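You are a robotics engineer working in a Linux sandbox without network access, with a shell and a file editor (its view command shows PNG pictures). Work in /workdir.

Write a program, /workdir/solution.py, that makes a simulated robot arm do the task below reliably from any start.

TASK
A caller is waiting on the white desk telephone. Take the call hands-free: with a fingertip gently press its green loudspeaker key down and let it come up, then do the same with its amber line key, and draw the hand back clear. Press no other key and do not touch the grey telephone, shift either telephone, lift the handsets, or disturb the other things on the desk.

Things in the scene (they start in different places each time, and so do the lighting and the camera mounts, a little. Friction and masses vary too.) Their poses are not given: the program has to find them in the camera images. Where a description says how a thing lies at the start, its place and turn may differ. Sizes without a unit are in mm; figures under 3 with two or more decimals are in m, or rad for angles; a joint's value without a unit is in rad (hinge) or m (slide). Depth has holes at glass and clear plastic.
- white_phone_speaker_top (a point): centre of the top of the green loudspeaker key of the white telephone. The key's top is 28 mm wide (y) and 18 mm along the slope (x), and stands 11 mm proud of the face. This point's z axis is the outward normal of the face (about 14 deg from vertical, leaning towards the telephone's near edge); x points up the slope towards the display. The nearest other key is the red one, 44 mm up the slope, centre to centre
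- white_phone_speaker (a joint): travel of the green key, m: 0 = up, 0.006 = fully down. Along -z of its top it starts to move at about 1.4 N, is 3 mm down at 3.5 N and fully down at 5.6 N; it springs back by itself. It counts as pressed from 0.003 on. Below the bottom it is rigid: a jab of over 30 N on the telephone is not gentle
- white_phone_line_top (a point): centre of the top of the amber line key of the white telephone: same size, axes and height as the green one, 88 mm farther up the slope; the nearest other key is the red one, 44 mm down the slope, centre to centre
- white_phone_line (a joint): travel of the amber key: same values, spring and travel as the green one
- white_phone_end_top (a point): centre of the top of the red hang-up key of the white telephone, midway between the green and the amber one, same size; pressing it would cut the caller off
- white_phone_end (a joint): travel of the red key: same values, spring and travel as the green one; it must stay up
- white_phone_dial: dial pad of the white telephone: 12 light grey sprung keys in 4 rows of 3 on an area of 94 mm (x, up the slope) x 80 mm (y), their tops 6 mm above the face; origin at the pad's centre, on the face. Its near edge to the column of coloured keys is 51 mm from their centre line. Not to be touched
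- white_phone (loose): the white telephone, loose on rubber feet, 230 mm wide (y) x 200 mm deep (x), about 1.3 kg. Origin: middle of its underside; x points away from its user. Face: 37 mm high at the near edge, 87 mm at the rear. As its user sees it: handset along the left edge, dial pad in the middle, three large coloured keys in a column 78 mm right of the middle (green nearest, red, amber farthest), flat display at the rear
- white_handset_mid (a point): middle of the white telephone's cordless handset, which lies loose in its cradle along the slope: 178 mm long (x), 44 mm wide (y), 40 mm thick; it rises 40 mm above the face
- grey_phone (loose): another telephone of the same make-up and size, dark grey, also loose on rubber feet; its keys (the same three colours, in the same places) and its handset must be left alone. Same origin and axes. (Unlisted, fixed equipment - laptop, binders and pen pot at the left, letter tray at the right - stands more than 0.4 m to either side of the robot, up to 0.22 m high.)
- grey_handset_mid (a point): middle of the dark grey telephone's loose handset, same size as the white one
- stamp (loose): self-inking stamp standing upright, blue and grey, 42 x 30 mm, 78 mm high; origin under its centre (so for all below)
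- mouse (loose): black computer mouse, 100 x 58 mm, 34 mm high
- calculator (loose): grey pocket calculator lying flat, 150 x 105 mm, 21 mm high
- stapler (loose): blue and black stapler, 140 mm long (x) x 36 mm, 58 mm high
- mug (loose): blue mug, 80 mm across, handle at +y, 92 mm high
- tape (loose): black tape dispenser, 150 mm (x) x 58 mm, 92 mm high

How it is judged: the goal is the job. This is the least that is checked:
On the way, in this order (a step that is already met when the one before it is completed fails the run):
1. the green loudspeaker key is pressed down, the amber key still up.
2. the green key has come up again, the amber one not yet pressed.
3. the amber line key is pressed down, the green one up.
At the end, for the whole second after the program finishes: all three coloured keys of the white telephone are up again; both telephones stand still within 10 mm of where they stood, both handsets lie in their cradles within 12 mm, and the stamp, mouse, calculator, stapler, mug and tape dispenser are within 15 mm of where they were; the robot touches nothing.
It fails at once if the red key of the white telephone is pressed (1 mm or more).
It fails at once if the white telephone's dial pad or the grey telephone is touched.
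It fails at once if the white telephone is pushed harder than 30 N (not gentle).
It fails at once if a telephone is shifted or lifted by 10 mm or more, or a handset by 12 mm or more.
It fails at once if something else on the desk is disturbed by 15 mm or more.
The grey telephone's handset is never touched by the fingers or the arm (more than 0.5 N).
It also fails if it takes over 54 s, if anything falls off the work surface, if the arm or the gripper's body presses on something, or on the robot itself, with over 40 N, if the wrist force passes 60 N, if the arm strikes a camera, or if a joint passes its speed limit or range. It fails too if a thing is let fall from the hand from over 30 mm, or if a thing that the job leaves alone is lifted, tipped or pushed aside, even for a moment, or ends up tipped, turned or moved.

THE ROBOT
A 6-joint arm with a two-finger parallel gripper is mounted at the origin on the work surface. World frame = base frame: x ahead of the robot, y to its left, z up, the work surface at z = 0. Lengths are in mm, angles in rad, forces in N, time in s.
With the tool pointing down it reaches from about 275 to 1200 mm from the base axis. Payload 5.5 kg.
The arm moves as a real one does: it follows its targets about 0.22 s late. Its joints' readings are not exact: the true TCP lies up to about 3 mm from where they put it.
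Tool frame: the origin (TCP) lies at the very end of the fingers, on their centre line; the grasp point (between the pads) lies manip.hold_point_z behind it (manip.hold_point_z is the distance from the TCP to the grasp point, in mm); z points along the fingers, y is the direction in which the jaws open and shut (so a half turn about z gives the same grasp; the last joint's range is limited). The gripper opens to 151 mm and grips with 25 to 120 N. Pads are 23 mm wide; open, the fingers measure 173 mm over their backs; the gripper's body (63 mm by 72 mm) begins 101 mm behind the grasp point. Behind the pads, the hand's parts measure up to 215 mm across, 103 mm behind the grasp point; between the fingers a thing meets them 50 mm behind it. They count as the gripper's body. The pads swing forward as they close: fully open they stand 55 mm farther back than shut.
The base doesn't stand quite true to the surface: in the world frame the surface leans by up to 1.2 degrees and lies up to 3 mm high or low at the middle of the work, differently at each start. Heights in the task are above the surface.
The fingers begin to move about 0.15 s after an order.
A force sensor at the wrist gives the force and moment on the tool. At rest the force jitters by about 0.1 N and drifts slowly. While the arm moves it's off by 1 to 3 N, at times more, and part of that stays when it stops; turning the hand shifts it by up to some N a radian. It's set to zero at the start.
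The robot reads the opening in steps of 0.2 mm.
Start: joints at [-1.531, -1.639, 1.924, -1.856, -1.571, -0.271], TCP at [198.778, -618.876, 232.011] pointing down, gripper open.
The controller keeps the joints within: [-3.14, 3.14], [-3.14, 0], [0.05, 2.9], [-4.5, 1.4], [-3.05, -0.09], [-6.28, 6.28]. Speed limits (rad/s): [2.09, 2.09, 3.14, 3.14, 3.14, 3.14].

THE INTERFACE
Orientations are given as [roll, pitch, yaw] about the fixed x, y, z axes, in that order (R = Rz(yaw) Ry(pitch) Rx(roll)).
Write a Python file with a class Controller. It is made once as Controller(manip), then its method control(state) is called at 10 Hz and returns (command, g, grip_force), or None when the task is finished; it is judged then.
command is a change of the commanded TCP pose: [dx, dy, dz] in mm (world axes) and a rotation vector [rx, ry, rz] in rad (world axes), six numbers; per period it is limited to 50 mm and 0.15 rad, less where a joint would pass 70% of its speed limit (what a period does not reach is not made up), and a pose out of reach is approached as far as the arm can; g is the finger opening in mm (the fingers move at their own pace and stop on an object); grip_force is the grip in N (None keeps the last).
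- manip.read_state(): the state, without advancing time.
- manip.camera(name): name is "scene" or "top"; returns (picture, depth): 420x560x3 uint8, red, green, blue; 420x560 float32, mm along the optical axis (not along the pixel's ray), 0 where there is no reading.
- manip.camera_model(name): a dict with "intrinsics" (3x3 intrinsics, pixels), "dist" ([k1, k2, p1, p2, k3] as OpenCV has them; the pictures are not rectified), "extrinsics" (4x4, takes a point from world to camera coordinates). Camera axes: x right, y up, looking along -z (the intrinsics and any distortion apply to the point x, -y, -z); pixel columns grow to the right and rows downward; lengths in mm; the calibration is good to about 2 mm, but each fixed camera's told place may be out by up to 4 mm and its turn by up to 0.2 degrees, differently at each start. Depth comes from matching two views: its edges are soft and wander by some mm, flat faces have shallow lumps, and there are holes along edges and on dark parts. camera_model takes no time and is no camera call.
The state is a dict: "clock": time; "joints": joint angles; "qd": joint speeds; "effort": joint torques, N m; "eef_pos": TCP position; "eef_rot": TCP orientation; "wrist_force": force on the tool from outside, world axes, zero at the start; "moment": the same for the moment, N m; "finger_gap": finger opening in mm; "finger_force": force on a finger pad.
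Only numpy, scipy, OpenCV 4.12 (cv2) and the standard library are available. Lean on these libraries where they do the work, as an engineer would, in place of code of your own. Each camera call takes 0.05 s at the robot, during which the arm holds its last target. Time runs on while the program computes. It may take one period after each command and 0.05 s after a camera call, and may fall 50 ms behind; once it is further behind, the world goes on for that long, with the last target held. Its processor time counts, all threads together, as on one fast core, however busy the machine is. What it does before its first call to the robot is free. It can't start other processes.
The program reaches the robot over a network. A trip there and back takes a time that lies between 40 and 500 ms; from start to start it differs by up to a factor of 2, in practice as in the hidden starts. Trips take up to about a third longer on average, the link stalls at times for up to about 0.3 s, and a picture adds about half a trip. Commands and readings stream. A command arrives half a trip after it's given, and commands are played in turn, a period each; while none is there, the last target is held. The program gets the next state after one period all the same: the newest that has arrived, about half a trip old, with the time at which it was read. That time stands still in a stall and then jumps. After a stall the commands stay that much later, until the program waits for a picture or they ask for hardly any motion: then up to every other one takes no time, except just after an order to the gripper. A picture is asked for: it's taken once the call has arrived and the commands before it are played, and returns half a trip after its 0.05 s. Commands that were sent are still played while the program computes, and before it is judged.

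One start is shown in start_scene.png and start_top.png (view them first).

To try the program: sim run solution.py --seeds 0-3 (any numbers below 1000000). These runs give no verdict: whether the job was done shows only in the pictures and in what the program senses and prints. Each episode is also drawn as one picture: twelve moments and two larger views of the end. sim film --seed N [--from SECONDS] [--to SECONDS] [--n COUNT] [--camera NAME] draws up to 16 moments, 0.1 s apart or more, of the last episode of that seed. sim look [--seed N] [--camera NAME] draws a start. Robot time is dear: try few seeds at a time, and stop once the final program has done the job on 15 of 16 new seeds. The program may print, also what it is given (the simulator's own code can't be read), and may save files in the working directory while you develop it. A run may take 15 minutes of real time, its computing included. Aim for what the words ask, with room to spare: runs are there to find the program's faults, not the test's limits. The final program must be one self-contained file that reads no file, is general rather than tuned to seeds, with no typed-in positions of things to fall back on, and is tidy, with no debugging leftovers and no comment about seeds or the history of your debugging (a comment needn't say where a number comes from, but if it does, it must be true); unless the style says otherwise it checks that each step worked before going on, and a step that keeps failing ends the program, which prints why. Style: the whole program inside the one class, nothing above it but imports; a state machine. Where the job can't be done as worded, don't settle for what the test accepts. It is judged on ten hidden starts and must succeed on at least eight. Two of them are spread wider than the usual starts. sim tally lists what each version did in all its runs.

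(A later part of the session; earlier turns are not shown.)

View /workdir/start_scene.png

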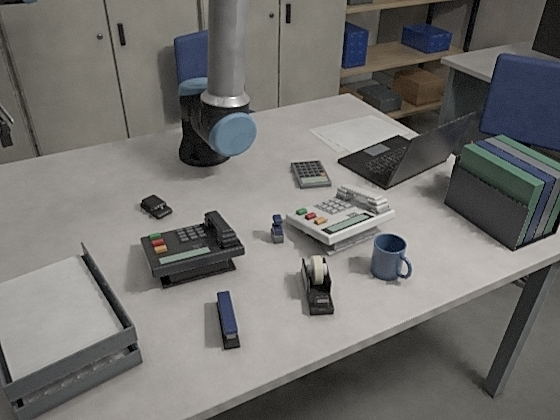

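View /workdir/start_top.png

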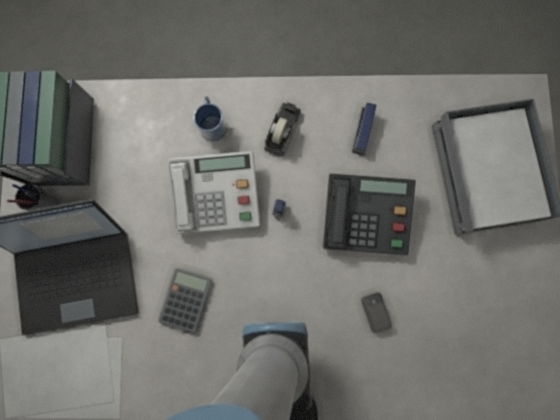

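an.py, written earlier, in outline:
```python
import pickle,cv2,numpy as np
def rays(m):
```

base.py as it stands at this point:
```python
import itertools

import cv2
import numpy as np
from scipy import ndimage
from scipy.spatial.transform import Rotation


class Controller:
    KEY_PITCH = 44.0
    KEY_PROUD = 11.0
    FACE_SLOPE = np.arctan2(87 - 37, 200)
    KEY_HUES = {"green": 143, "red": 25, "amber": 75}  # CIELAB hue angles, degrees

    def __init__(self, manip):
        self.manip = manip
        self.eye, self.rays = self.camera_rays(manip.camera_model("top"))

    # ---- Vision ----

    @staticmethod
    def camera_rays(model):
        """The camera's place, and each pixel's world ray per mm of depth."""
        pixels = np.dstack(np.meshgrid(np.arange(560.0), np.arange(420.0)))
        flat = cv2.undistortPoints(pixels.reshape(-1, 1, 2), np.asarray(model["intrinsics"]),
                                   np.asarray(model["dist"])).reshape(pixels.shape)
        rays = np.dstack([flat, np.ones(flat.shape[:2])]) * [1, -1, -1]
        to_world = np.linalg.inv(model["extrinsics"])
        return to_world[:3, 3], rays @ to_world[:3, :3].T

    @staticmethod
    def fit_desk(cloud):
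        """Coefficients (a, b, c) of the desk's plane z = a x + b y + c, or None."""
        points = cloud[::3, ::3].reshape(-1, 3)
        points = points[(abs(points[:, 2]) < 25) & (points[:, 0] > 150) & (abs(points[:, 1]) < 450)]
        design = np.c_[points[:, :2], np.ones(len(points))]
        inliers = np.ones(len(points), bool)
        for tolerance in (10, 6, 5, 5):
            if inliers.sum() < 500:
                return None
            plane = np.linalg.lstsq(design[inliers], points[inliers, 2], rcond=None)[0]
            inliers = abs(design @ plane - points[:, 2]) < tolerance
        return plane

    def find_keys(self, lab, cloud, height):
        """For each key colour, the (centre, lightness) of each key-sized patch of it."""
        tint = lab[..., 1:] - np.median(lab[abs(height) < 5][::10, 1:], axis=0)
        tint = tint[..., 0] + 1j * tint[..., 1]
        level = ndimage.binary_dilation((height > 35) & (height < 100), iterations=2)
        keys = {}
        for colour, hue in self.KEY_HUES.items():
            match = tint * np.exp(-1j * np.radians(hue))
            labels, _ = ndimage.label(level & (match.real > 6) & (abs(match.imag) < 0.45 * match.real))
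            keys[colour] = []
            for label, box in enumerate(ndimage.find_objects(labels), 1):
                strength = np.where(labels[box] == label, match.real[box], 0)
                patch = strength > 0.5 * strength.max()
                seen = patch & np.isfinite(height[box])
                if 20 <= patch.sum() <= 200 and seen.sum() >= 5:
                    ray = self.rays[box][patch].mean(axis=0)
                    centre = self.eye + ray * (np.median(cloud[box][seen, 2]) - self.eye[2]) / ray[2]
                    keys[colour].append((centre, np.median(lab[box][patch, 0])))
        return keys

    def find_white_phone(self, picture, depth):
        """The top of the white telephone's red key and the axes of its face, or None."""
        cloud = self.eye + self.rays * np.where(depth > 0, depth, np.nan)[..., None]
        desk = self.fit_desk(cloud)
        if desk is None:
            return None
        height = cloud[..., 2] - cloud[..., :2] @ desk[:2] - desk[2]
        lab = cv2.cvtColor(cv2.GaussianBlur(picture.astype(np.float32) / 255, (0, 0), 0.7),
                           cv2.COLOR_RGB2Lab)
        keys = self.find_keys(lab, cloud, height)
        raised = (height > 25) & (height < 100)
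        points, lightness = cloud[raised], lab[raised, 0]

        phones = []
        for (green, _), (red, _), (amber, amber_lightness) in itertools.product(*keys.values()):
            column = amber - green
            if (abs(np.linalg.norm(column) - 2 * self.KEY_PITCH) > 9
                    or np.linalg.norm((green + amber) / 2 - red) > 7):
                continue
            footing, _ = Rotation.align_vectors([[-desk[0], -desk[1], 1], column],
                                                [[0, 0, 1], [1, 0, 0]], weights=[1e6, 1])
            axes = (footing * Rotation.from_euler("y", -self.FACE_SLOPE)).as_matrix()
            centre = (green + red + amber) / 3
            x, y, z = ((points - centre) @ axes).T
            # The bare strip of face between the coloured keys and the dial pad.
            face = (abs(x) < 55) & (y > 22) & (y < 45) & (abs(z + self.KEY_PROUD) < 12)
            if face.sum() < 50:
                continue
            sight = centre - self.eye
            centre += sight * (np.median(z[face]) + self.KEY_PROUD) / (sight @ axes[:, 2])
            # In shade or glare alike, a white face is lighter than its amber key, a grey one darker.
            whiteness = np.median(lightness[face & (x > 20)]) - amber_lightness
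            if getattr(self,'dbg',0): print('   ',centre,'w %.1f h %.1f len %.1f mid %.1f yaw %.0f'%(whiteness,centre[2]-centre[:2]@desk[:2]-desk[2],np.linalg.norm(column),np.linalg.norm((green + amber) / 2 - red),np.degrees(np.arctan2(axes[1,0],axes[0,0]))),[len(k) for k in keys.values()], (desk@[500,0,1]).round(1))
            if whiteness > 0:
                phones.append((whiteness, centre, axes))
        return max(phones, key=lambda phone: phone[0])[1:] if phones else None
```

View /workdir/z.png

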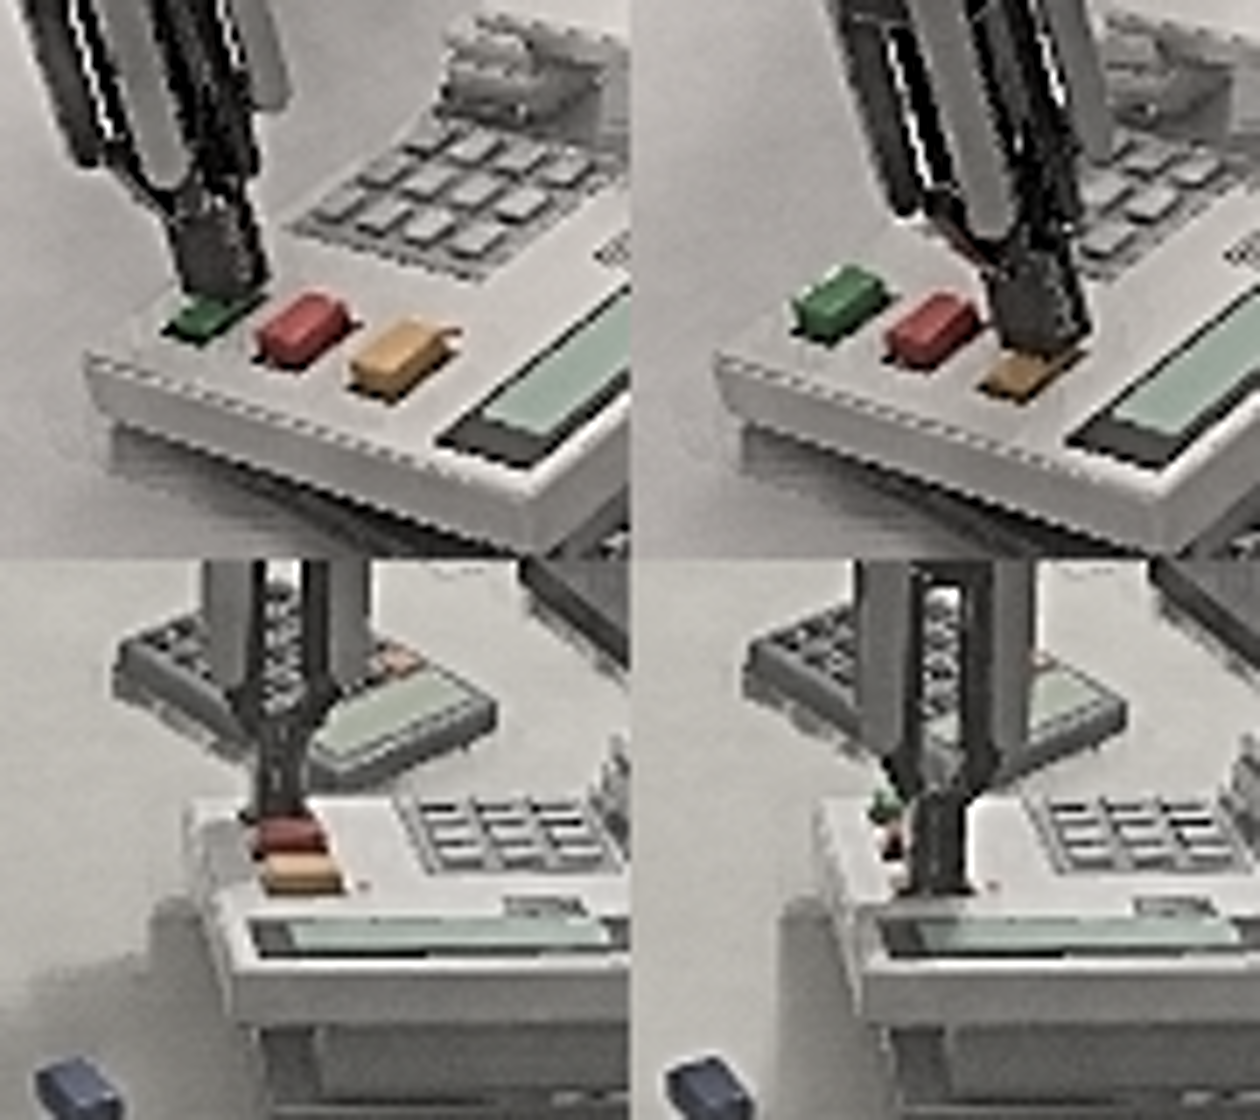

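```bash
cd /workdir; cat > head.txt <<'E'
import itertools
from collections import Counter, deque

import cv2
import numpy as np
from scipy import ndimage
from scipy.spatial.transform import Rotation


class Controller:
    """Takes the call on the white telephone: its green key, then its amber key.

    A state machine. Each state is a method that checks the step before it, plans the next
    motion and returns the next state, which runs once the arm has come to rest (only `seek`
    runs every period):

        look -> [approach -> tare -> seek -> press -> ease -> release] for each key
             -> withdraw -> inspect

    A step that fails is tried again; if it keeps failing, the hand rises and the program ends.
    Units are mm, N, rad and s. A "depth" is how far the fingertip is below the current key's top.
    """

    # The telephone.
    KEY_PITCH = 44.0
    KEY_PROUD = 11.0
    KEY_PLACES = {"green": -KEY_PITCH, "amber": KEY_PITCH}  # up the slope from the red key
    KEY_HUES = {"green": 143, "red": 25, "amber": 75}  # CIELAB hue angles, degrees
    KEY_PRELOAD = 1.4
    KEY_STIFFNESS = 0.7
    FACE_SLOPE = np.arctan2(87 - 37, 200)

    # Pressing.
    FIRST_STANDOFF = 15.0  # above a key whose height is known from the camera only
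    FELT_STANDOFF = 6.0  # above a key once the height has been felt
    HOP_HEIGHT = 30.0  # above the keys when crossing the red one
    SEEK_STEP = 0.5
    SEEK_LEAD = 4.0  # less than a key's travel, so that no delay can drive it onto its stop
    SEEK_DEPTH = 12.0
    PRESS_TRAVEL = 4.8
    PRESSED_TRAVEL = 4.0
    EASED_TRAVEL = 1.0
    TOUCH_FORCE = 1.0
    RIGID_FORCE = 9.0
    BUMP_FORCE = 20.0

    # The arm.
    PERIOD = 0.1
    SPEED = 330.0  # mean over a move
    TURN_SPEED = 0.7  # mean over a move
    ACCELERATION = 700.0
    CRUISE_HEIGHT = 270.0  # above everything on the desk
    INNER_REACH = 285.0
    WRIST_TO_TIP = 400.0
    GRIP_FORCE = 40.0
    REST_TOLERANCE = 0.3
    REST_READINGS = 4
    REST_TIMEOUT = 4.0
    MAX_TRIES = 3

    def __init__(self, manip):
        self.manip = manip
        self.eye, self.rays = self.camera_rays(manip.camera_model("top"))
        self.state = self.look
        self.keys_left = deque(self.KEY_PLACES)
        self.failures = Counter()

        self.clock = self.tip = self.tip_turn = self.force = None  # newest reading
        self.goal = self.goal_turn = None  # pose at the end of the planned commands
        self.park = self.park_turn = None  # pose that leaves the camera's view free
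        self.commands = deque()
        self.rest_forces = deque(maxlen=self.REST_READINGS)
        self.waited = 0.0

        self.red_top = self.axes = None  # frame of the white telephone's keys
        self.height_error = 0.0  # how much lower the keys were felt than seen
        self.standoff = self.FIRST_STANDOFF
        self.zero_force = np.zeros(3)
        self.free_depth = 0.0  # newest depth read with nothing under the finger

    def control(self, reading):
        self.sense(reading)
        if self.state != self.stop and np.linalg.norm(self.force - self.zero_force) > self.BUMP_FORCE:
            self.state = self.give_up("the hand bumped into something")
        elif not self.commands:
            self.waited += self.PERIOD
            if self.waited > self.REST_TIMEOUT:
                self.state = None if self.state == self.stop else self.give_up("the arm does not follow")
            elif self.state == self.seek or len(self.rest_forces) == self.REST_READINGS:
                self.state = self.state()
        if self.state is None:
            return None
        return self.commands.popleft() if self.commands else np.zeros(6), 0.0, self.GRIP_FORCE

    # ---- States ----

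    def look(self):
        """Find the white telephone, at the same place in two pictures, and go above it."""
        first, second = (self.find_white_phone(*self.manip.camera("top")) for _ in range(2))
        if first is None or second is None or np.linalg.norm(first[0] - second[0]) > 4:
            return self.retry(self.look, "the white telephone's keys were not found")
        self.red_top, self.axes = (first[0] + second[0]) / 2, second[1]
        self.move(self.park)
        self.move(self.aloft(self.key_point(0)), self.pressing_turn())
        return self.approach()

    def approach(self):
        """Come down to just above the key."""
        self.move(self.key_point(-self.HOP_HEIGHT))
        self.move(self.key_point(-self.standoff))
        return self.tare

    def tare(self):
        """Zero the force while the hand is still and free."""
        self.zero_force = np.mean(self.rest_forces, axis=0)
        return self.seek

    def seek(self):
        """Creep down until the key is felt, never far ahead of the newest reading."""
        if self.push(self.force) > self.TOUCH_FORCE:
            return self.press
        self.free_depth = self.depth(self.tip)
        if self.free_depth > self.SEEK_DEPTH - self.REST_TOLERANCE:
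            return self.retry_key("was not felt where it was seen")
        depth = min(self.depth(self.goal) + self.SEEK_STEP, self.SEEK_DEPTH)
        if self.depth(self.goal) + 0.01 < depth <= self.free_depth + self.SEEK_LEAD:
            self.step_to(self.key_point(depth), self.goal_turn)
        return self.seek

    def press(self):
        """Push on until the spring's force and the finger's travel both say the key is down."""
        push, depth = self.rest_push(), self.depth(self.goal)
        if push < self.TOUCH_FORCE:
            return self.seek
        sprung, moved = self.spring_travel(push), depth - self.free_depth
        if push > self.RIGID_FORCE or not -1.0 < moved - sprung < 3.0:
            return self.retry_key("does not give like a sprung key")
        if sprung < self.PRESSED_TRAVEL:
            self.move(self.key_point(depth + self.PRESS_TRAVEL - sprung))
            return self.press
        print(f"{self.keys_left[0]} key pressed: {push:.1f} N, {sprung:.1f} mm down")
        self.height_error += depth - sprung
        self.standoff = self.FELT_STANDOFF
        self.move(self.key_point(self.EASED_TRAVEL))
        return self.ease

    def ease(self):
        """Check that the key has followed the finger up, then lift off it."""
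        push = self.rest_push()
        if push < self.TOUCH_FORCE or self.spring_travel(push) > self.EASED_TRAVEL + 1.5:
            return self.retry_key("did not come up with the finger")
        self.move(self.key_point(-self.HOP_HEIGHT))
        return self.release

    def release(self):
        """Check that the finger is free, then go on to the next key."""
        if self.rest_push() > 2 * self.KEY_PRELOAD:
            return self.retry_key("still loads the finger")
        print(f"{self.keys_left.popleft()} key is up again")
        return self.approach if self.keys_left else self.withdraw

    def withdraw(self):
        """Draw the hand up and back to where it came from."""
        self.move(self.aloft(self.goal))
        self.move(self.park, self.park_turn)
        return self.inspect

    def inspect(self):
        """Check that the telephone stands where it stood, and finish."""
        phone = self.find_white_phone(*self.manip.camera("top"))
        shift = np.inf if phone is None else np.linalg.norm((phone[0] - self.red_top)[:2])
        if shift > 5:
            return self.retry(self.inspect, "the white telephone is not seen where it stood")
        print(f"call taken; the telephone is {shift:.1f} mm from where it stood")
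        return None

    def stop(self):
        """End the program after giving up."""
        return None

    # ---- Failures ----

    def retry(self, state, reason):
        """The state to try again from, unless that step has failed too often."""
        step = (state, len(self.keys_left))
        self.failures[step] += 1
        if self.failures[step] >= self.MAX_TRIES:
            return self.give_up(reason)
        print(f"trying again: {reason}")
        self.waited = 0.0
        return state

    def retry_key(self, reason):
        return self.retry(self.approach, f"the {self.keys_left[0]} key {reason}")

    def give_up(self, reason):
        """Drop the rest of the planned motion and rise clear."""
        print(f"giving up: {reason}")
        while self.commands:
            command = self.commands.pop()
            self.goal = self.goal - command[:3]
            self.goal_turn = Rotation.from_rotvec(-command[3:]) * self.goal_turn
        self.move(self.aloft(self.tip))
        return self.stop

    # ---- Sensing and key geometry ----

    def sense(self, reading):
        """Take in a reading; collect the forces of those read at the goal."""
        if reading["clock"] == self.clock:
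            return
        self.clock = reading["clock"]
        self.tip = np.array(reading["eef_pos"], float)
        self.tip_turn = Rotation.from_euler("xyz", reading["eef_rot"])
        self.force = np.array(reading["wrist_force"], float)
        if self.goal is None:
            self.goal, self.goal_turn = self.tip, self.tip_turn
            self.park, self.park_turn = self.aloft(self.tip), self.tip_turn
        if self.commands or np.linalg.norm(self.tip - self.goal) > self.REST_TOLERANCE:
            self.rest_forces.clear()
        else:
            self.rest_forces.append(self.force)

    def push(self, force):
        """How hard the key pushes back on the finger."""
        return (force - self.zero_force) @ self.axes[:, 2]

    def rest_push(self):
        return self.push(np.mean(self.rest_forces, axis=0))

    def spring_travel(self, push):
        return max(0.0, (push - self.KEY_PRELOAD) / self.KEY_STIFFNESS)

    def key_point(self, depth):
        """The point on the current key's axis at the given depth."""
        return self.red_top + self.axes @ [self.KEY_PLACES[self.keys_left[0]], 0, -self.height_error - depth]

    def depth(self, point):
        return (self.key_point(0) - point) @ self.axes[:, 2]

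    # ---- Motion ----

    def aloft(self, point):
        return np.array([point[0], point[1], self.CRUISE_HEIGHT])

    def pressing_turn(self):
        """Fingers square to the face, or more upright where the wrist would come too near the base."""
        room = np.linalg.norm(self.key_point(0)[:2]) - self.INNER_REACH
        lean = np.clip(room / self.WRIST_TO_TIP, 0, self.FACE_SLOPE)
        return Rotation.from_matrix(self.axes) * Rotation.from_euler("xy", [np.pi, self.FACE_SLOPE - lean])

    def move(self, goal, turn=None):
        """Plan a smooth move that swings round the base instead of cutting past it."""
        start_turn = self.goal_turn
        twist = np.zeros(3) if turn is None else (turn * start_turn.inv()).as_rotvec()
        start, end = (np.array([np.hypot(x, y), np.arctan2(y, x), z]) for x, y, z in (self.goal, goal))
        span = end - start
        length = np.linalg.norm(span * [1, (start[0] + end[0]) / 2, 1])
        duration = max(length / self.SPEED,
                       max(abs(span[1]), np.linalg.norm(twist)) / self.TURN_SPEED,
                       np.pi * np.sqrt(length / (2 * self.ACCELERATION)), self.PERIOD)
        for phase in np.linspace(0, np.pi, int(np.ceil(duration / self.PERIOD)) + 1)[1:]:
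            share = (1 - np.cos(phase)) / 2
            radius, bearing, z = start + share * span
            self.step_to(np.array([radius * np.cos(bearing), radius * np.sin(bearing), z]),
                         Rotation.from_rotvec(share * twist) * start_turn)

    def step_to(self, goal, turn):
        """Plan one period's command."""
        self.commands.append(np.r_[goal - self.goal, (turn * self.goal_turn.inv()).as_rotvec()])
        self.goal, self.goal_turn = goal, turn
        self.rest_forces.clear()
        self.waited = 0.0

E
python - <<'E'
h=open('head.txt').read().replace('SPEED = 330.0','SPEED = 270.0')
h=h.replace("self.clock = self.tip = self.tip_turn = self.force","self.clock = self.tip = self.force").replace('''        self.tip_turn = Rotation.from_euler("xyz", reading["eef_rot"])\n''','').replace("self.goal, self.goal_turn = self.tip, self.tip_turn",'self.goal, self.goal_turn = self.tip, Rotation.from_euler("xyz", reading["eef_rot"])').replace("self.aloft(self.tip), self.tip_turn","self.aloft(self.goal), self.goal_turn")
b=open('base.py').read();b=b[b.index('    # ---- Vision'):]
b=''.join(l for l in b.splitlines(True) if 'dbg' not in l).replace('whiteness > 0','whiteness > -3')
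open('solution.py','w').write(h+b)
E
cat > tv2.py <<'E'
from an import *
import solution
rng=np.random.default_rng(0)
T={'dark':lambda a:a*.55,'bright':lambda a:a*1.4,'glare':lambda a:a*.65+90,'warm':lambda a:a*[1.12,1,.85],'cool':lambda a:a*[.88,1,1.12],'green':lambda a:a*[.93,1.05,.93],'noise':lambda a:a+rng.normal(0,7,a.shape)}
for i,d in enumerate(D):
    class M: camera_model=lambda s,n:d[n+'_m']
    c=solution.Controller(M());im,z=d['top'][0];r0=c.find_white_phone(im,z)[0];o={}
    for k,f in T.items():
        r=c.find_white_phone(np.clip(f(im*1.),0,255).astype(np.uint8),z);o[k]=None if r is None else round(float(np.linalg.norm(r[0]-r0)),1)
    print(i,o)
E
python tv2.py; sim run solution.py --seeds 2-5
```

```text
0 {'dark': 0.2, 'bright': 0.1, 'glare': 0.3, 'warm': 2.4, 'cool': 1.2, 'green': 1.3, 'noise': 0.6}
1 {'dark': 0.2, 'bright': 0.1, 'glare': 0.3, 'warm': None, 'cool': 0.4, 'green': 0.2, 'noise': 0.1}
2 {'dark': 0.3, 'bright': 0.2, 'glare': 0.5, 'warm': None, 'cool': 0.3, 'green': 0.7, 'noise': 0.7}
3 {'dark': 0.1, 'bright': 0.0, 'glare': 0.1, 'warm': None, 'cool': 0.2, 'green': 0.0, 'noise': 0.5}
4 {'dark': 0.2, 'bright': 0.1, 'glare': 0.3, 'warm': None, 'cool': 0.2, 'green': None, 'noise': 0.5}
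5 {'dark': 0.2, 'bright': 0.1, 'glare': 0.3, 'warm': None, 'cool': 0.3, 'green': 0.6, 'noise': 0.6}
6 {'dark': 0.1, 'bright': 0.2, 'glare': 0.4, 'warm': 1.9, 'cool': 0.8, 'green': 0.5, 'noise': 1.0}
7 {'dark': 0.1, 'bright': 0.1, 'glare': 0.3, 'warm': None, 'cool': 0.5, 'green': 0.8, 'noise': 0.4}
8 {'dark': 0.2, 'bright': 0.1, 'glare': 0.1, 'warm': None, 'cool': 0.3, 'green': 0.4, 'noise': None}
9 {'dark': 0.0, 'bright': 0.1, 'glare': 0.3, 'warm': None, 'cool': 0.2, 'green': None, 'noise': 0.6}
10 {'dark': 0.1, 'bright': 0.2, 'glare': 0.6, 'warm': None, 'cool': 0.7, 'green': 1.1, 'noise': 0.4}
11 {'dark': 0.2, 'bright': 0.2, 'glare': 0.2, 'warm': None, 'cool': 0.3, 'green': None, 'noise': 0.8}
seed 2: ran (29.27 s, 0.08 s of it while the program computed)
  peaks (forces smoothed over 0.04 s; joint_speed as a share of its limit): {'wrist_N': 5.33, 'joint_speed': 0.34}
  printed:
    green key pressed: 4.8 N, 4.9 mm down
    green key is up again
    amber key pressed: 4.7 N, 4.8 mm down
    amber key is up again
    call taken; the telephone is 0.4 mm from where it stood
seed 3: ran (27.71 s, 0.07 s of it while the program computed)
  peaks (forces smoothed over 0.04 s; joint_speed as a share of its limit): {'wrist_N': 5.24, 'joint_speed': 0.27}
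  printed:
    green key pressed: 4.5 N, 4.5 mm down
    green key is up again
    amber key pressed: 4.8 N, 4.9 mm down
    amber key is up again
    call taken; the telephone is 0.2 mm from where it stood
seed 4: ran (29.01 s, 0.07 s of it while the program computed)
  peaks (forces smoothed over 0.04 s; joint_speed as a share of its limit): {'wrist_N': 5.37, 'joint_speed': 0.3}
  printed:
    green key pressed: 4.7 N, 4.7 mm down
    green key is up again
    amber key pressed: 4.8 N, 4.8 mm down
    amber key is up again
    call taken; the telephone is 0.2 mm from where it stood
seed 5: ran (27.02 s, 0.05 s of it while the program computed)
  peaks (forces smoothed over 0.04 s; joint_speed as a share of its limit): {'wrist_N': 5.6, 'joint_speed': 0.24}
  printed:
    green key pressed: 4.5 N, 4.4 mm down
    green key is up again
    amber key pressed: 4.8 N, 4.9 mm down
    amber key is up again
    call taken; the telephone is 0.1 mm from where it stood
seed 2 drawn, picture: /workdir/pics/film_18_2.png
seed 3 drawn, picture: /workdir/pics/film_18_3.png
seed 4 drawn, picture: /workdir/pics/film_18_4.png
seed 5 drawn, picture: /workdir/pics/film_18_5.png
4 run
```

```bash
cd /workdir; python - <<'E'
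s=open('solution.py').read()
s=s.replace('''        tint = lab[..., 1:] - np.median(lab[abs(height) < 5][::10, 1:], axis=0)
        tint = tint[..., 0] + 1j * tint[..., 1]
''','''        tint = lab[..., 1] + 1j * lab[..., 2]
''')
s=s.replace('''        lab = cv2.cvtColor(cv2.GaussianBlur(picture.astype(np.float32) / 255, (0, 0), 0.7),
                           cv2.COLOR_RGB2Lab)
''','''        desk_colour = picture[abs(height) < 5].mean(axis=0)
        balanced = np.float32(0.5 * picture / desk_colour)  # the desk becomes mid-grey
        lab = cv2.cvtColor(cv2.GaussianBlur(balanced, (0, 0), 0.7), cv2.COLOR_RGB2Lab)
''')
open('solution.py','w').write(s)
E
python tv2.py
cat > stress_tail.txt <<'E'

Base=Controller
class Controller(Base):
    INNER_REACH=2000.
    def control(s,r):
        if not hasattr(s,'qi'): s.qi=deque([r]*3); s.qo=deque([(np.zeros(6),0,40)]*5)
        s.qi.append(r); c=Base.control(s,s.qi.popleft())
        if c is None: print('height error',s.height_error); return None
        s.qo.append(c); return s.qo.popleft()
E
cat solution.py stress_tail.txt > stress.py; sim run stress.py --seeds 0-1
```

```text
0 {'dark': 0.0, 'bright': 0.3, 'glare': 0.7, 'warm': 0.0, 'cool': 0.0, 'green': 0.1, 'noise': 0.6}
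1 {'dark': 0.2, 'bright': 0.1, 'glare': 0.2, 'warm': 0.1, 'cool': 0.1, 'green': 0.1, 'noise': 0.1}
2 {'dark': 0.2, 'bright': 0.1, 'glare': 0.9, 'warm': 0.0, 'cool': 0.0, 'green': 0.2, 'noise': 0.6}
3 {'dark': 0.1, 'bright': 0.1, 'glare': 0.3, 'warm': 0.1, 'cool': 0.1, 'green': 0.1, 'noise': 0.5}
4 {'dark': 0.2, 'bright': 0.1, 'glare': None, 'warm': 0.1, 'cool': 0.2, 'green': 0.1, 'noise': 0.2}
5 {'dark': 0.2, 'bright': 0.1, 'glare': 0.5, 'warm': 0.1, 'cool': 0.0, 'green': 0.0, 'noise': 0.9}
6 {'dark': 0.1, 'bright': 0.0, 'glare': 0.7, 'warm': 0.1, 'cool': 0.1, 'green': 0.0, 'noise': 0.7}
7 {'dark': 0.1, 'bright': 0.1, 'glare': 0.3, 'warm': 0.1, 'cool': 0.1, 'green': 0.1, 'noise': 0.2}
8 {'dark': 0.1, 'bright': 0.0, 'glare': None, 'warm': 0.1, 'cool': 0.1, 'green': 0.1, 'noise': 0.4}
9 {'dark': 0.2, 'bright': 0.2, 'glare': 0.4, 'warm': 0.3, 'cool': 0.2, 'green': 0.1, 'noise': 0.5}
10 {'dark': 0.1, 'bright': 0.1, 'glare': None, 'warm': 0.1, 'cool': 0.1, 'green': 0.1, 'noise': 0.6}
11 {'dark': 0.2, 'bright': 0.1, 'glare': 0.4, 'warm': 0.1, 'cool': 0.0, 'green': 0.0, 'noise': 0.4}
seed 0: ran (43.89 s, 0.07 s of it while the program computed)
  peaks (forces smoothed over 0.04 s; joint_speed as a share of its limit): {'wrist_N': 5.03, 'joint_speed': 0.32}
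  printed:
    green key pressed: 4.7 N, 4.7 mm down
    green key is up again
    amber key pressed: 4.8 N, 4.9 mm down
    amber key is up again
    call taken; the telephone is 0.1 mm from where it stood
    height error 5.459592683285556
seed 1: ran (39.58 s, 0.07 s of it while the program computed)
  peaks (forces smoothed over 0.04 s; joint_speed as a share of its limit): {'wrist_N': 5.09, 'joint_speed': 0.29}
  printed:
    green key pressed: 4.6 N, 4.6 mm down
    green key is up again
    amber key pressed: 4.7 N, 4.7 mm down
    amber key is up again
    call taken; the telephone is 0.1 mm from where it stood
    height error -0.5828063377185089
seed 0 drawn, picture: /workdir/pics/film_20_0.png
seed 1 drawn, picture: /workdir/pics/film_20_1.png
2 run
```

```bash
cd /workdir; sed -i 's/match.real > 6/match.real > 4/' solution.py; python tv2.py
```

View /workdir/pics/film_18_3.png

```text
0 {'dark': 0.0, 'bright': 0.3, 'glare': 0.6, 'warm': 0.0, 'cool': 0.0, 'green': 0.1, 'noise': 0.6}
1 {'dark': 0.2, 'bright': 0.1, 'glare': 0.1, 'warm': 0.1, 'cool': 0.1, 'green': 0.1, 'noise': 0.1}
2 {'dark': 0.2, 'bright': 0.1, 'glare': 0.6, 'warm': 0.0, 'cool': 0.0, 'green': 0.2, 'noise': 0.6}
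3 {'dark': 0.1, 'bright': 0.1, 'glare': 0.3, 'warm': 0.1, 'cool': 0.1, 'green': 0.1, 'noise': 0.5}
4 {'dark': 0.2, 'bright': 0.1, 'glare': 0.1, 'warm': 0.1, 'cool': 0.2, 'green': 0.1, 'noise': 0.2}
5 {'dark': 0.2, 'bright': 0.1, 'glare': 0.3, 'warm': 0.1, 'cool': 0.0, 'green': 0.0, 'noise': 0.9}
6 {'dark': 0.1, 'bright': 0.0, 'glare': 0.2, 'warm': 0.1, 'cool': 0.1, 'green': 0.0, 'noise': 0.7}
7 {'dark': 0.1, 'bright': 0.1, 'glare': 0.3, 'warm': 0.1, 'cool': 0.1, 'green': 0.1, 'noise': 0.2}
8 {'dark': 0.1, 'bright': 0.0, 'glare': 0.3, 'warm': 0.1, 'cool': 0.1, 'green': 0.1, 'noise': 0.4}
9 {'dark': 0.2, 'bright': 0.2, 'glare': 0.2, 'warm': 0.3, 'cool': 0.2, 'green': 0.1, 'noise': 0.5}
10 {'dark': 0.1, 'bright': 0.1, 'glare': 0.7, 'warm': 0.1, 'cool': 0.1, 'green': 0.1, 'noise': 0.6}
11 {'dark': 0.2, 'bright': 0.1, 'glare': 0.5, 'warm': 0.1, 'cool': 0.0, 'green': 0.0, 'noise': 0.4}
```

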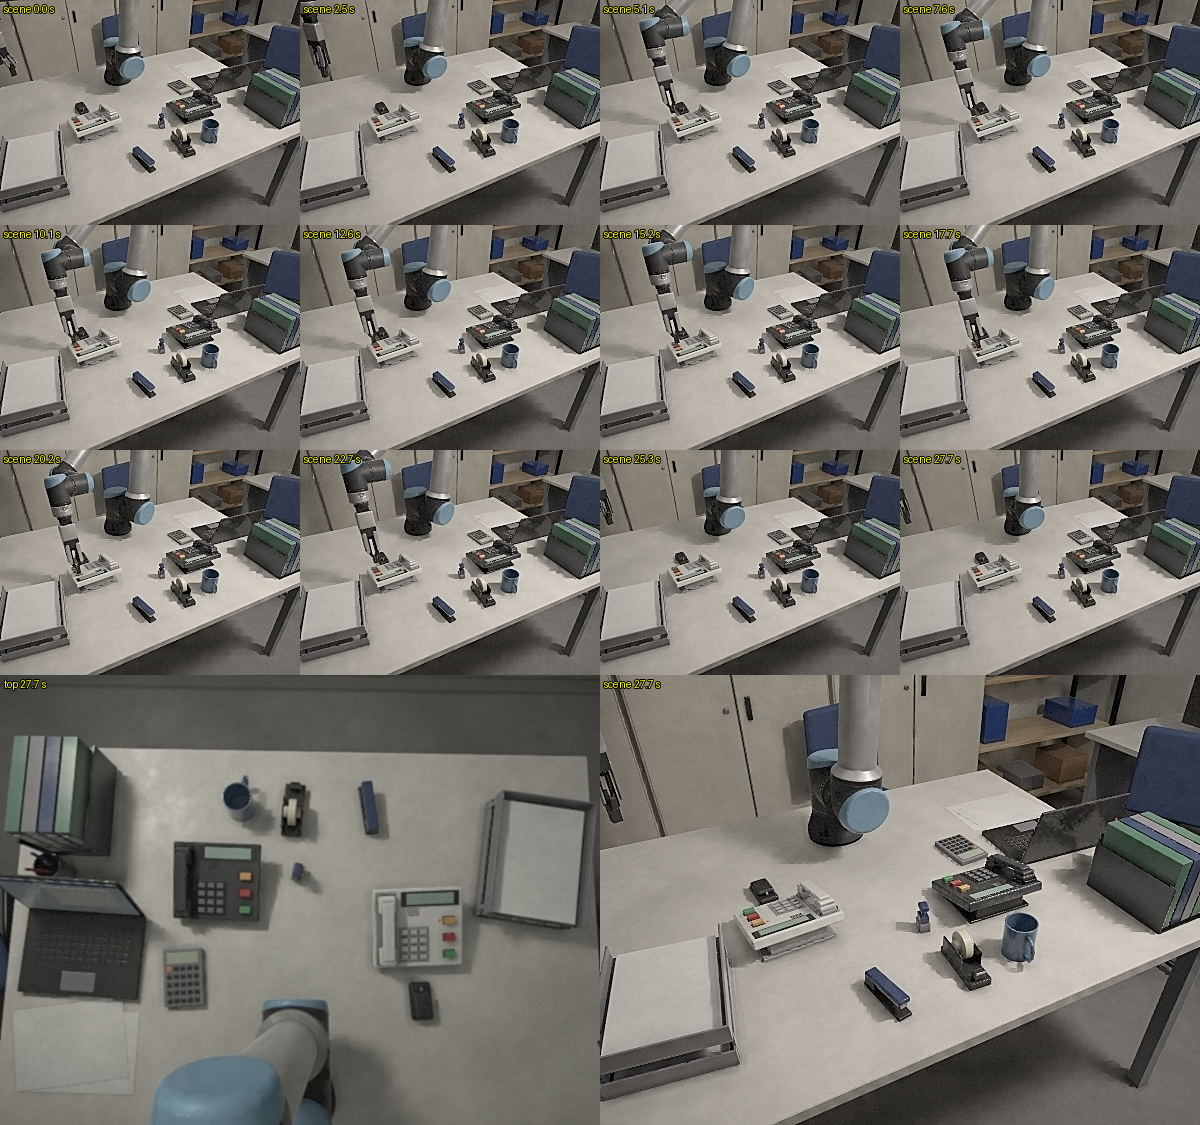

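```bash
cd /workdir; sim run solution.py --seeds 100-107
```

```text
seed 100: ran (28.82 s, 0.05 s of it while the program computed)
  peaks (forces smoothed over 0.04 s; joint_speed as a share of its limit): {'wrist_N': 5.26, 'joint_speed': 0.34}
  printed:
    green key pressed: 4.5 N, 4.5 mm down
    green key is up again
    amber key pressed: 4.7 N, 4.6 mm down
    amber key is up again
    call taken; the telephone is 0.1 mm from where it stood
seed 101: ran (26.37 s, 0.07 s of it while the program computed)
  peaks (forces smoothed over 0.04 s; joint_speed as a share of its limit): {'wrist_N': 5.36, 'joint_speed': 0.23}
  printed:
    green key pressed: 4.8 N, 4.9 mm down
    green key is up again
    amber key pressed: 4.7 N, 4.7 mm down
    amber key is up again
    call taken; the telephone is 0.2 mm from where it stood
seed 102: ran (31.52 s, 0.07 s of it while the program computed)
  peaks (forces smoothed over 0.04 s; joint_speed as a share of its limit): {'wrist_N': 5.37, 'joint_speed': 0.33}
  printed:
    green key pressed: 4.9 N, 5.0 mm down
    green key is up again
    amber key pressed: 4.8 N, 4.8 mm down
    amber key is up again
    call taken; the telephone is 0.2 mm from where it stood
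seed 103: ran (26.87 s, 0.07 s of it while the program computed)
  peaks (forces smoothed over 0.04 s; joint_speed as a share of its limit): {'wrist_N': 5.21, 'joint_speed': 0.24}
  printed:
    green key pressed: 4.6 N, 4.6 mm down
    green key is up again
    amber key pressed: 4.7 N, 4.7 mm down
    amber key is up again
    call taken; the telephone is 0.2 mm from where it stood
seed 104: ran (29.37 s, 0.07 s of it while the program computed)
  peaks (forces smoothed over 0.04 s; joint_speed as a share of its limit): {'wrist_N': 5.34, 'joint_speed': 0.3}
  printed:
    green key pressed: 4.6 N, 4.6 mm down
    green key is up again
    amber key pressed: 4.6 N, 4.6 mm down
    amber key is up again
    call taken; the telephone is 0.1 mm from where it stood
seed 105: ran (29.93 s, 0.07 s of it while the program computed)
  peaks (forces smoothed over 0.04 s; joint_speed as a share of its limit): {'wrist_N': 5.32, 'joint_speed': 0.33}
  printed:
    green key pressed: 4.6 N, 4.6 mm down
    green key is up again
    amber key pressed: 4.6 N, 4.6 mm down
    amber key is up again
    call taken; the telephone is 0.2 mm from where it stood
seed 106: ran (27.56 s, 0.07 s of it while the program computed)
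  peaks (forces smoothed over 0.04 s; joint_speed as a share of its limit): {'wrist_N': 5.39, 'joint_speed': 0.24}
  printed:
    green key pressed: 4.8 N, 4.8 mm down
    green key is up again
    amber key pressed: 4.8 N, 4.8 mm down
    amber key is up again
    call taken; the telephone is 0.1 mm from where it stood
seed 107: ran (30.12 s)
  peaks (forces smoothed over 0.04 s; joint_speed as a share of its limit): {'wrist_N': 5.18, 'joint_speed': 0.28}
  printed:
    green key pressed: 4.6 N, 4.6 mm down
    green key is up again
    amber key pressed: 4.7 N, 4.8 mm down
    amber key is up again
    call taken; the telephone is 0.2 mm from where it stood
seed 100 drawn, picture: /workdir/pics/film_28_100.png
seed 101 drawn, picture: /workdir/pics/film_28_101.png
seed 102 drawn, picture: /workdir/pics/film_28_102.png
seed 103 drawn, picture: /workdir/pics/film_28_103.png
seed 104 drawn, picture: /workdir/pics/film_28_104.png
seed 105 drawn, picture: /workdir/pics/film_28_105.png
seed 106 drawn, picture: /workdir/pics/film_28_106.png
seed 107 drawn, picture: /workdir/pics/film_28_107.png
8 run
```

```bash
cd /workdir; sim tally; ls pics; ls -la solution.py
```

```text
version 1, cap.py: 12 runs, on seeds 0-11; peak wrist force 0 N, highest fall 0 mm, largest shift of a thing to be left alone 0 mm
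version 2, probe.py: 2 runs, on seeds 0-1; peak wrist force 17 N, highest fall 0 mm, largest shift of a thing to be left alone 0 mm
version 3, solution.py: 4 runs, on seeds 2-5; peak wrist force 6 N, highest fall 0 mm, largest shift of a thing to be left alone 0 mm
version 4, stress.py: 2 runs, on seeds 0-1; peak wrist force 5 N, highest fall 0 mm, largest shift of a thing to be left alone 0 mm
version 5, solution.py as it stands: 8 runs, on seeds 100-107; peak wrist force 5 N, highest fall 0 mm, largest shift of a thing to be left alone 0 mm
film_14_0.png
film_14_1.png
film_18_2.png
film_18_3.png
film_18_4.png
film_18_5.png
film_20_0.png
film_20_1.png
film_28_100.png
film_28_101.png
film_28_102.png
film_28_103.png
film_28_104.png
film_28_105.png
film_28_106.png
film_28_107.png
part_0_1.png
part_1_0.png
-rw-r--r-- 1 agent agent 16217 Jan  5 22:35 solution.py
```

```bash
cd /workdir; sim run solution.py --seeds 108-115; sim tally | tail -1; python -c "
import cv2,glob,numpy as np
t=[]
for s in range(100,116):
    a=cv2.imread(glob.glob(f'pics/film_*_{s}.png')[0]); t.append(np.hstack([a[225:450,0:300],a[450:675,0:300]])[20:190])
cv2.imwrite('z.png',cv2.resize(np.vstack([np.hstack(t[2*i:2*i+2]) for i in range(8)]),None,fx=1.4,fy=1.4,interpolation=cv2.INTER_CUBIC))"; sed -n '/# ---- Vision/,$p' solution.py
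```

View /workdir/z.png

```text
seed 108: ran (30.73 s, 0.09 s of it while the program computed)
  peaks (forces smoothed over 0.04 s; joint_speed as a share of its limit): {'wrist_N': 5.1, 'joint_speed': 0.32}
  printed:
    green key pressed: 4.6 N, 4.6 mm down
    green key is up again
    amber key pressed: 4.7 N, 4.8 mm down
    amber key is up again
    call taken; the telephone is 0.0 mm from where it stood
seed 109: ran (27.04 s, 0.08 s of it while the program computed)
  peaks (forces smoothed over 0.04 s; joint_speed as a share of its limit): {'wrist_N': 5.3, 'joint_speed': 0.26}
  printed:
    green key pressed: 4.8 N, 4.9 mm down
    green key is up again
    amber key pressed: 4.8 N, 4.9 mm down
    amber key is up again
    call taken; the telephone is 0.2 mm from where it stood
seed 110: ran (25.85 s, 0.06 s of it while the program computed)
  peaks (forces smoothed over 0.04 s; joint_speed as a share of its limit): {'wrist_N': 5.34, 'joint_speed': 0.24}
  printed:
    green key pressed: 4.7 N, 4.8 mm down
    green key is up again
    amber key pressed: 4.7 N, 4.7 mm down
    amber key is up again
    call taken; the telephone is 0.1 mm from where it stood
seed 111: ran (30.25 s, 0.09 s of it while the program computed)
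  peaks (forces smoothed over 0.04 s; joint_speed as a share of its limit): {'wrist_N': 5.2, 'joint_speed': 0.3}
  printed:
    green key pressed: 4.8 N, 4.8 mm down
    green key is up again
    amber key pressed: 4.7 N, 4.6 mm down
    amber key is up again
    call taken; the telephone is 0.2 mm from where it stood
seed 112: ran (30.7 s, 0.07 s of it while the program computed)
  peaks (forces smoothed over 0.04 s; joint_speed as a share of its limit): {'wrist_N': 5.35, 'joint_speed': 0.35}
  printed:
    green key pressed: 4.7 N, 4.7 mm down
    green key is up again
    amber key pressed: 4.7 N, 4.7 mm down
    amber key is up again
    call taken; the telephone is 0.1 mm from where it stood
seed 113: ran (28.88 s, 0.08 s of it while the program computed)
  peaks (forces smoothed over 0.04 s; joint_speed as a share of its limit): {'wrist_N': 5.39, 'joint_speed': 0.3}
  printed:
    green key pressed: 4.7 N, 4.8 mm down
    green key is up again
    amber key pressed: 4.7 N, 4.7 mm down
    amber key is up again
    call taken; the telephone is 0.2 mm from where it stood
seed 114: ran (27.87 s, 0.07 s of it while the program computed)
  peaks (forces smoothed over 0.04 s; joint_speed as a share of its limit): {'wrist_N': 5.25, 'joint_speed': 0.23}
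  printed:
    green key pressed: 4.8 N, 4.8 mm down
    green key is up again
    amber key pressed: 4.7 N, 4.8 mm down
    amber key is up again
    call taken; the telephone is 0.3 mm from where it stood
seed 115: ran (27.17 s, 0.08 s of it while the program computed)
  peaks (forces smoothed over 0.04 s; joint_speed as a share of its limit): {'wrist_N': 5.37, 'joint_speed': 0.24}
  printed:
    green key pressed: 4.8 N, 4.9 mm down
    green key is up again
    amber key pressed: 4.9 N, 5.0 mm down
    amber key is up again
    call taken; the telephone is 0.2 mm from where it stood
seed 108 drawn, picture: /workdir/pics/film_36_108.png
seed 109 drawn, picture: /workdir/pics/film_36_109.png
seed 110 drawn, picture: /workdir/pics/film_36_110.png
seed 111 drawn, picture: /workdir/pics/film_36_111.png
seed 112 drawn, picture: /workdir/pics/film_36_112.png
seed 113 drawn, picture: /workdir/pics/film_36_113.png
seed 114 drawn, picture: /workdir/pics/film_36_114.png
seed 115 drawn, picture: /workdir/pics/film_36_115.png
8 run
version 5, solution.py as it stands: 16 runs, on seeds 100-115; peak wrist force 5 N, highest fall 0 mm, largest shift of a thing to be left alone 0 mm
    # ---- Vision ----

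    @staticmethod
    def camera_rays(model):
        """The camera's place, and each pixel's world ray per mm of depth."""
        pixels = np.dstack(np.meshgrid(np.arange(560.0), np.arange(420.0)))
        flat = cv2.undistortPoints(pixels.reshape(-1, 1, 2), np.asarray(model["intrinsics"]),
                                   np.asarray(model["dist"])).reshape(pixels.shape)
        rays = np.dstack([flat, np.ones(flat.shape[:2])]) * [1, -1, -1]
        to_world = np.linalg.inv(model["extrinsics"])
        return to_world[:3, 3], rays @ to_world[:3, :3].T

    @staticmethod
    def fit_desk(cloud):
        """Coefficients (a, b, c) of the desk's plane z = a x + b y + c, or None."""
        points = cloud[::3, ::3].reshape(-1, 3)
        points = points[(abs(points[:, 2]) < 25) & (points[:, 0] > 150) & (abs(points[:, 1]) < 450)]
        design = np.c_[points[:, :2], np.ones(len(points))]
        inliers = np.ones(len(points), bool)
        for tolerance in (10, 6, 5, 5):
            if inliers.sum() < 500:
                return None
            plane = np.linalg.lstsq(design[inliers], points[inliers, 2], rcond=None)[0]
            inliers = abs(design @ plane - points[:, 2]) < tolerance
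        return plane

    def find_keys(self, lab, cloud, height):
        """For each key colour, the (centre, lightness) of each key-sized patch of it."""
        tint = lab[..., 1] + 1j * lab[..., 2]
        level = ndimage.binary_dilation((height > 35) & (height < 100), iterations=2)
        keys = {}
        for colour, hue in self.KEY_HUES.items():
            match = tint * np.exp(-1j * np.radians(hue))
            labels, _ = ndimage.label(level & (match.real > 4) & (abs(match.imag) < 0.45 * match.real))
            keys[colour] = []
            for label, box in enumerate(ndimage.find_objects(labels), 1):
                strength = np.where(labels[box] == label, match.real[box], 0)
                patch = strength > 0.5 * strength.max()
                seen = patch & np.isfinite(height[box])
                if 20 <= patch.sum() <= 200 and seen.sum() >= 5:
                    ray = self.rays[box][patch].mean(axis=0)
                    centre = self.eye + ray * (np.median(cloud[box][seen, 2]) - self.eye[2]) / ray[2]
                    keys[colour].append((centre, np.median(lab[box][patch, 0])))
        return keys

    def find_white_phone(self, picture, depth):
        """The top of the white telephone's red key and the axes of its face, or None."""
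        cloud = self.eye + self.rays * np.where(depth > 0, depth, np.nan)[..., None]
        desk = self.fit_desk(cloud)
        if desk is None:
            return None
        height = cloud[..., 2] - cloud[..., :2] @ desk[:2] - desk[2]
        desk_colour = picture[abs(height) < 5].mean(axis=0)
        balanced = np.float32(0.5 * picture / desk_colour)  # the desk becomes mid-grey
        lab = cv2.cvtColor(cv2.GaussianBlur(balanced, (0, 0), 0.7), cv2.COLOR_RGB2Lab)
        keys = self.find_keys(lab, cloud, height)
        raised = (height > 25) & (height < 100)
        points, lightness = cloud[raised], lab[raised, 0]

        phones = []
        for (green, _), (red, _), (amber, amber_lightness) in itertools.product(*keys.values()):
            column = amber - green
            if (abs(np.linalg.norm(column) - 2 * self.KEY_PITCH) > 9
                    or np.linalg.norm((green + amber) / 2 - red) > 7):
                continue
            footing, _ = Rotation.align_vectors([[-desk[0], -desk[1], 1], column],
                                                [[0, 0, 1], [1, 0, 0]], weights=[1e6, 1])
            axes = (footing * Rotation.from_euler("y", -self.FACE_SLOPE)).as_matrix()
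            centre = (green + red + amber) / 3
            x, y, z = ((points - centre) @ axes).T
            # The bare strip of face between the coloured keys and the dial pad.
            face = (abs(x) < 55) & (y > 22) & (y < 45) & (abs(z + self.KEY_PROUD) < 12)
            if face.sum() < 50:
                continue
            sight = centre - self.eye
            centre += sight * (np.median(z[face]) + self.KEY_PROUD) / (sight @ axes[:, 2])
            # In shade or glare alike, a white face is lighter than its amber key, a grey one darker.
            whiteness = np.median(lightness[face & (x > 20)]) - amber_lightness
            if whiteness > -3:
                phones.append((whiteness, centre, axes))
        return max(phones, key=lambda phone: phone[0])[1:] if phones else None
```

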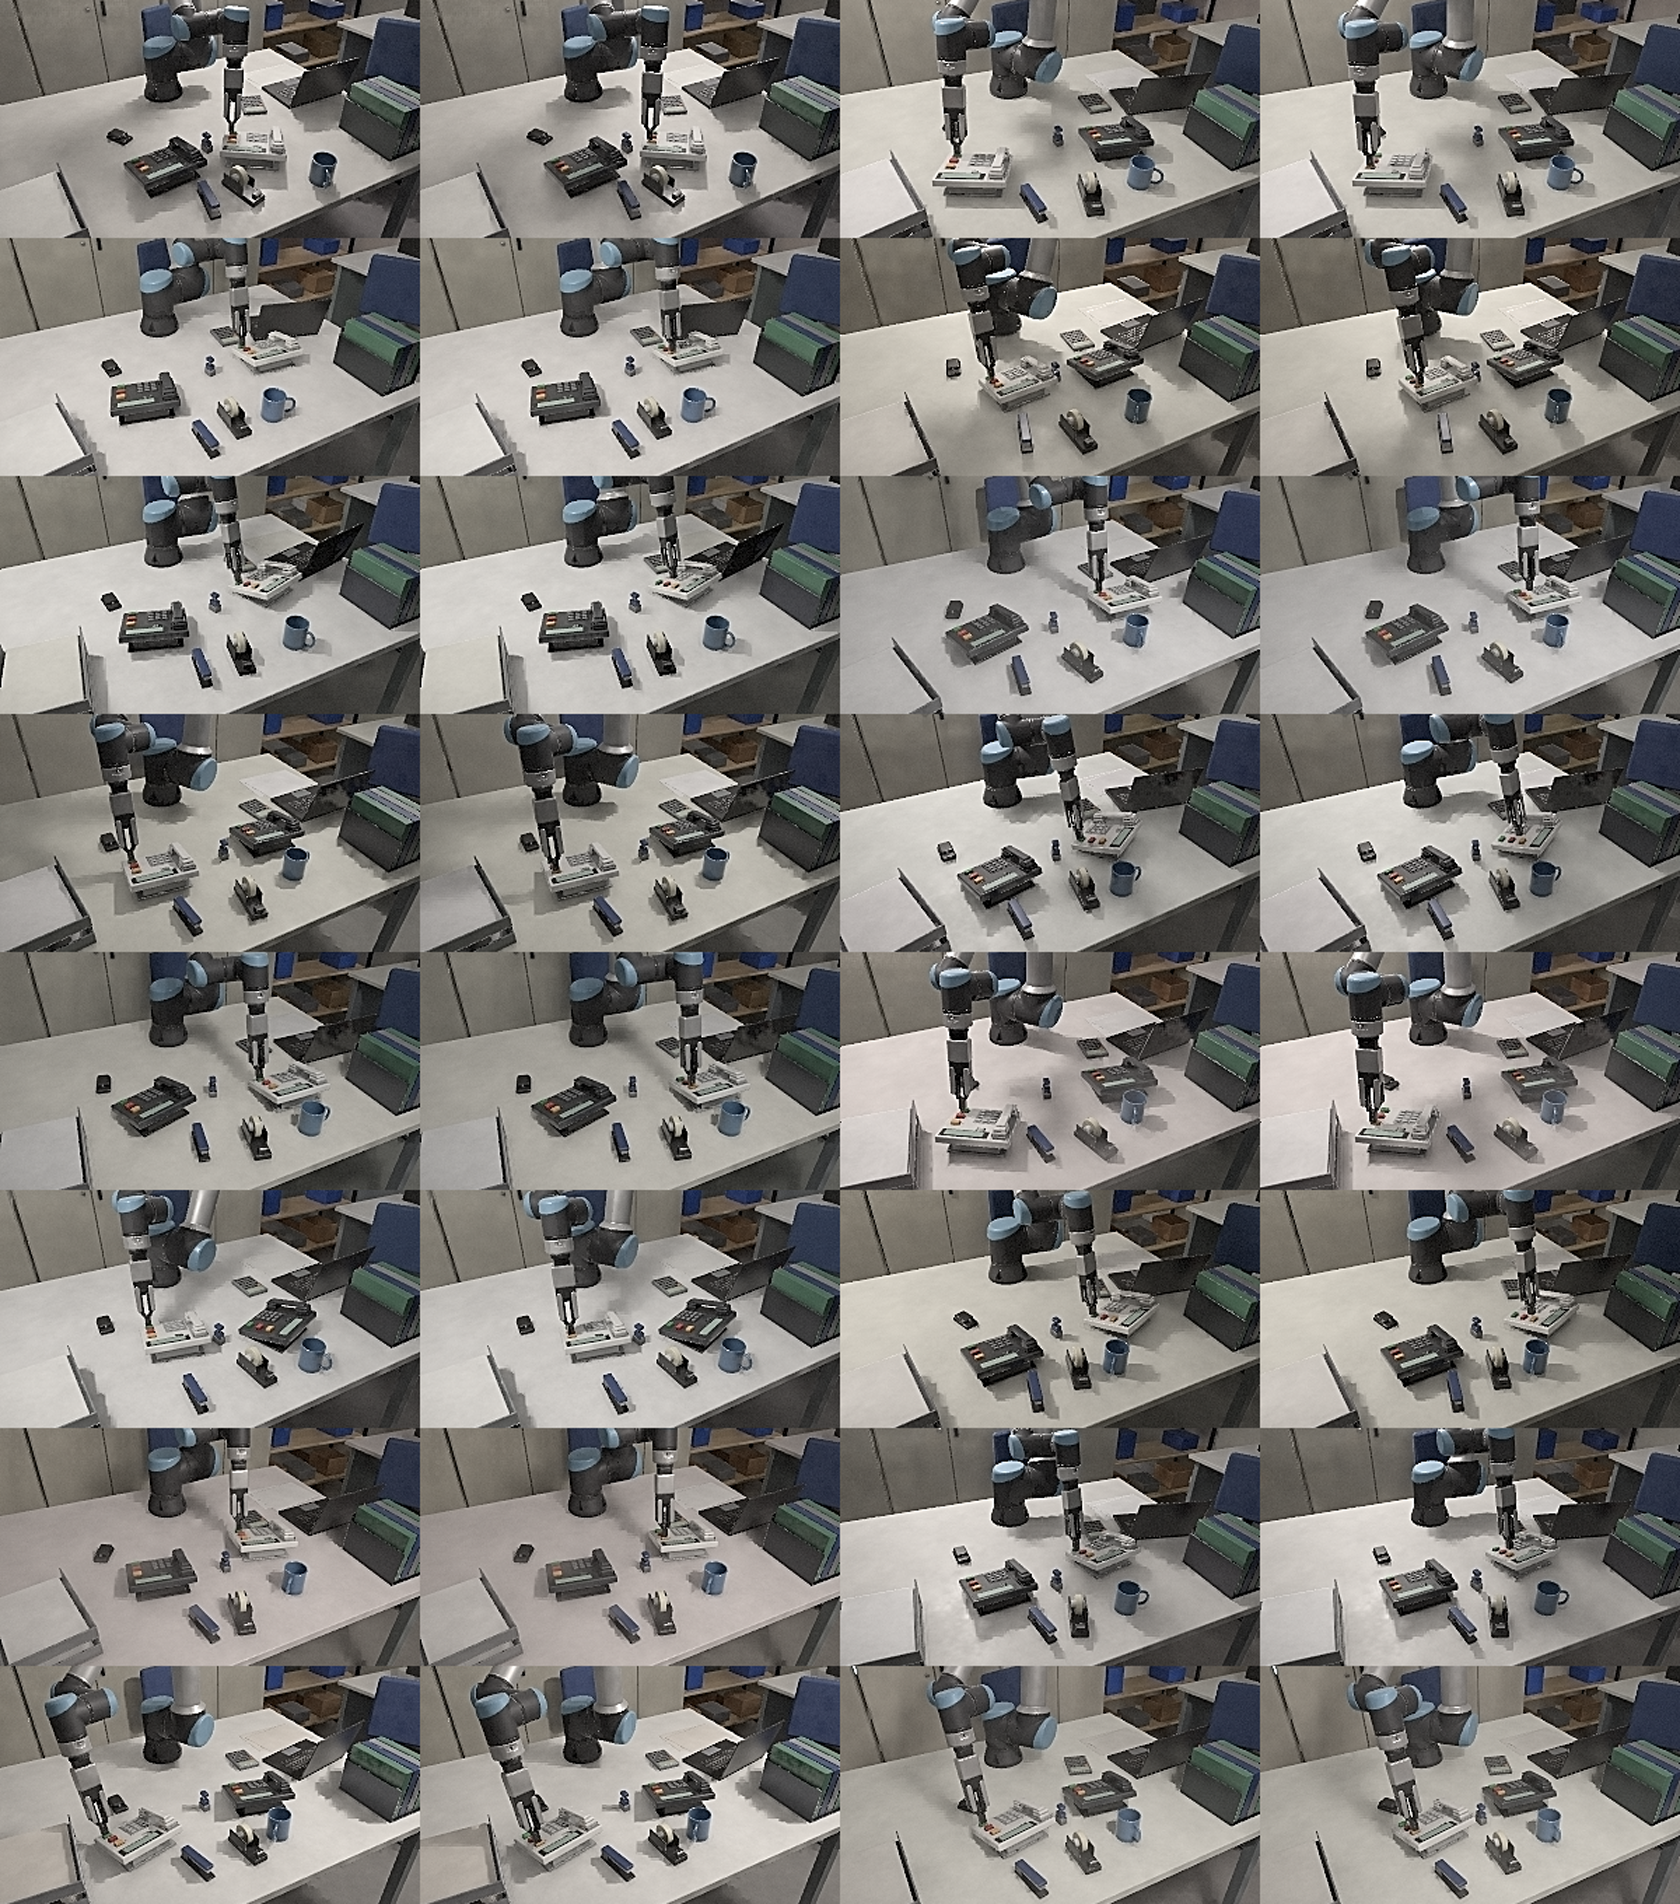

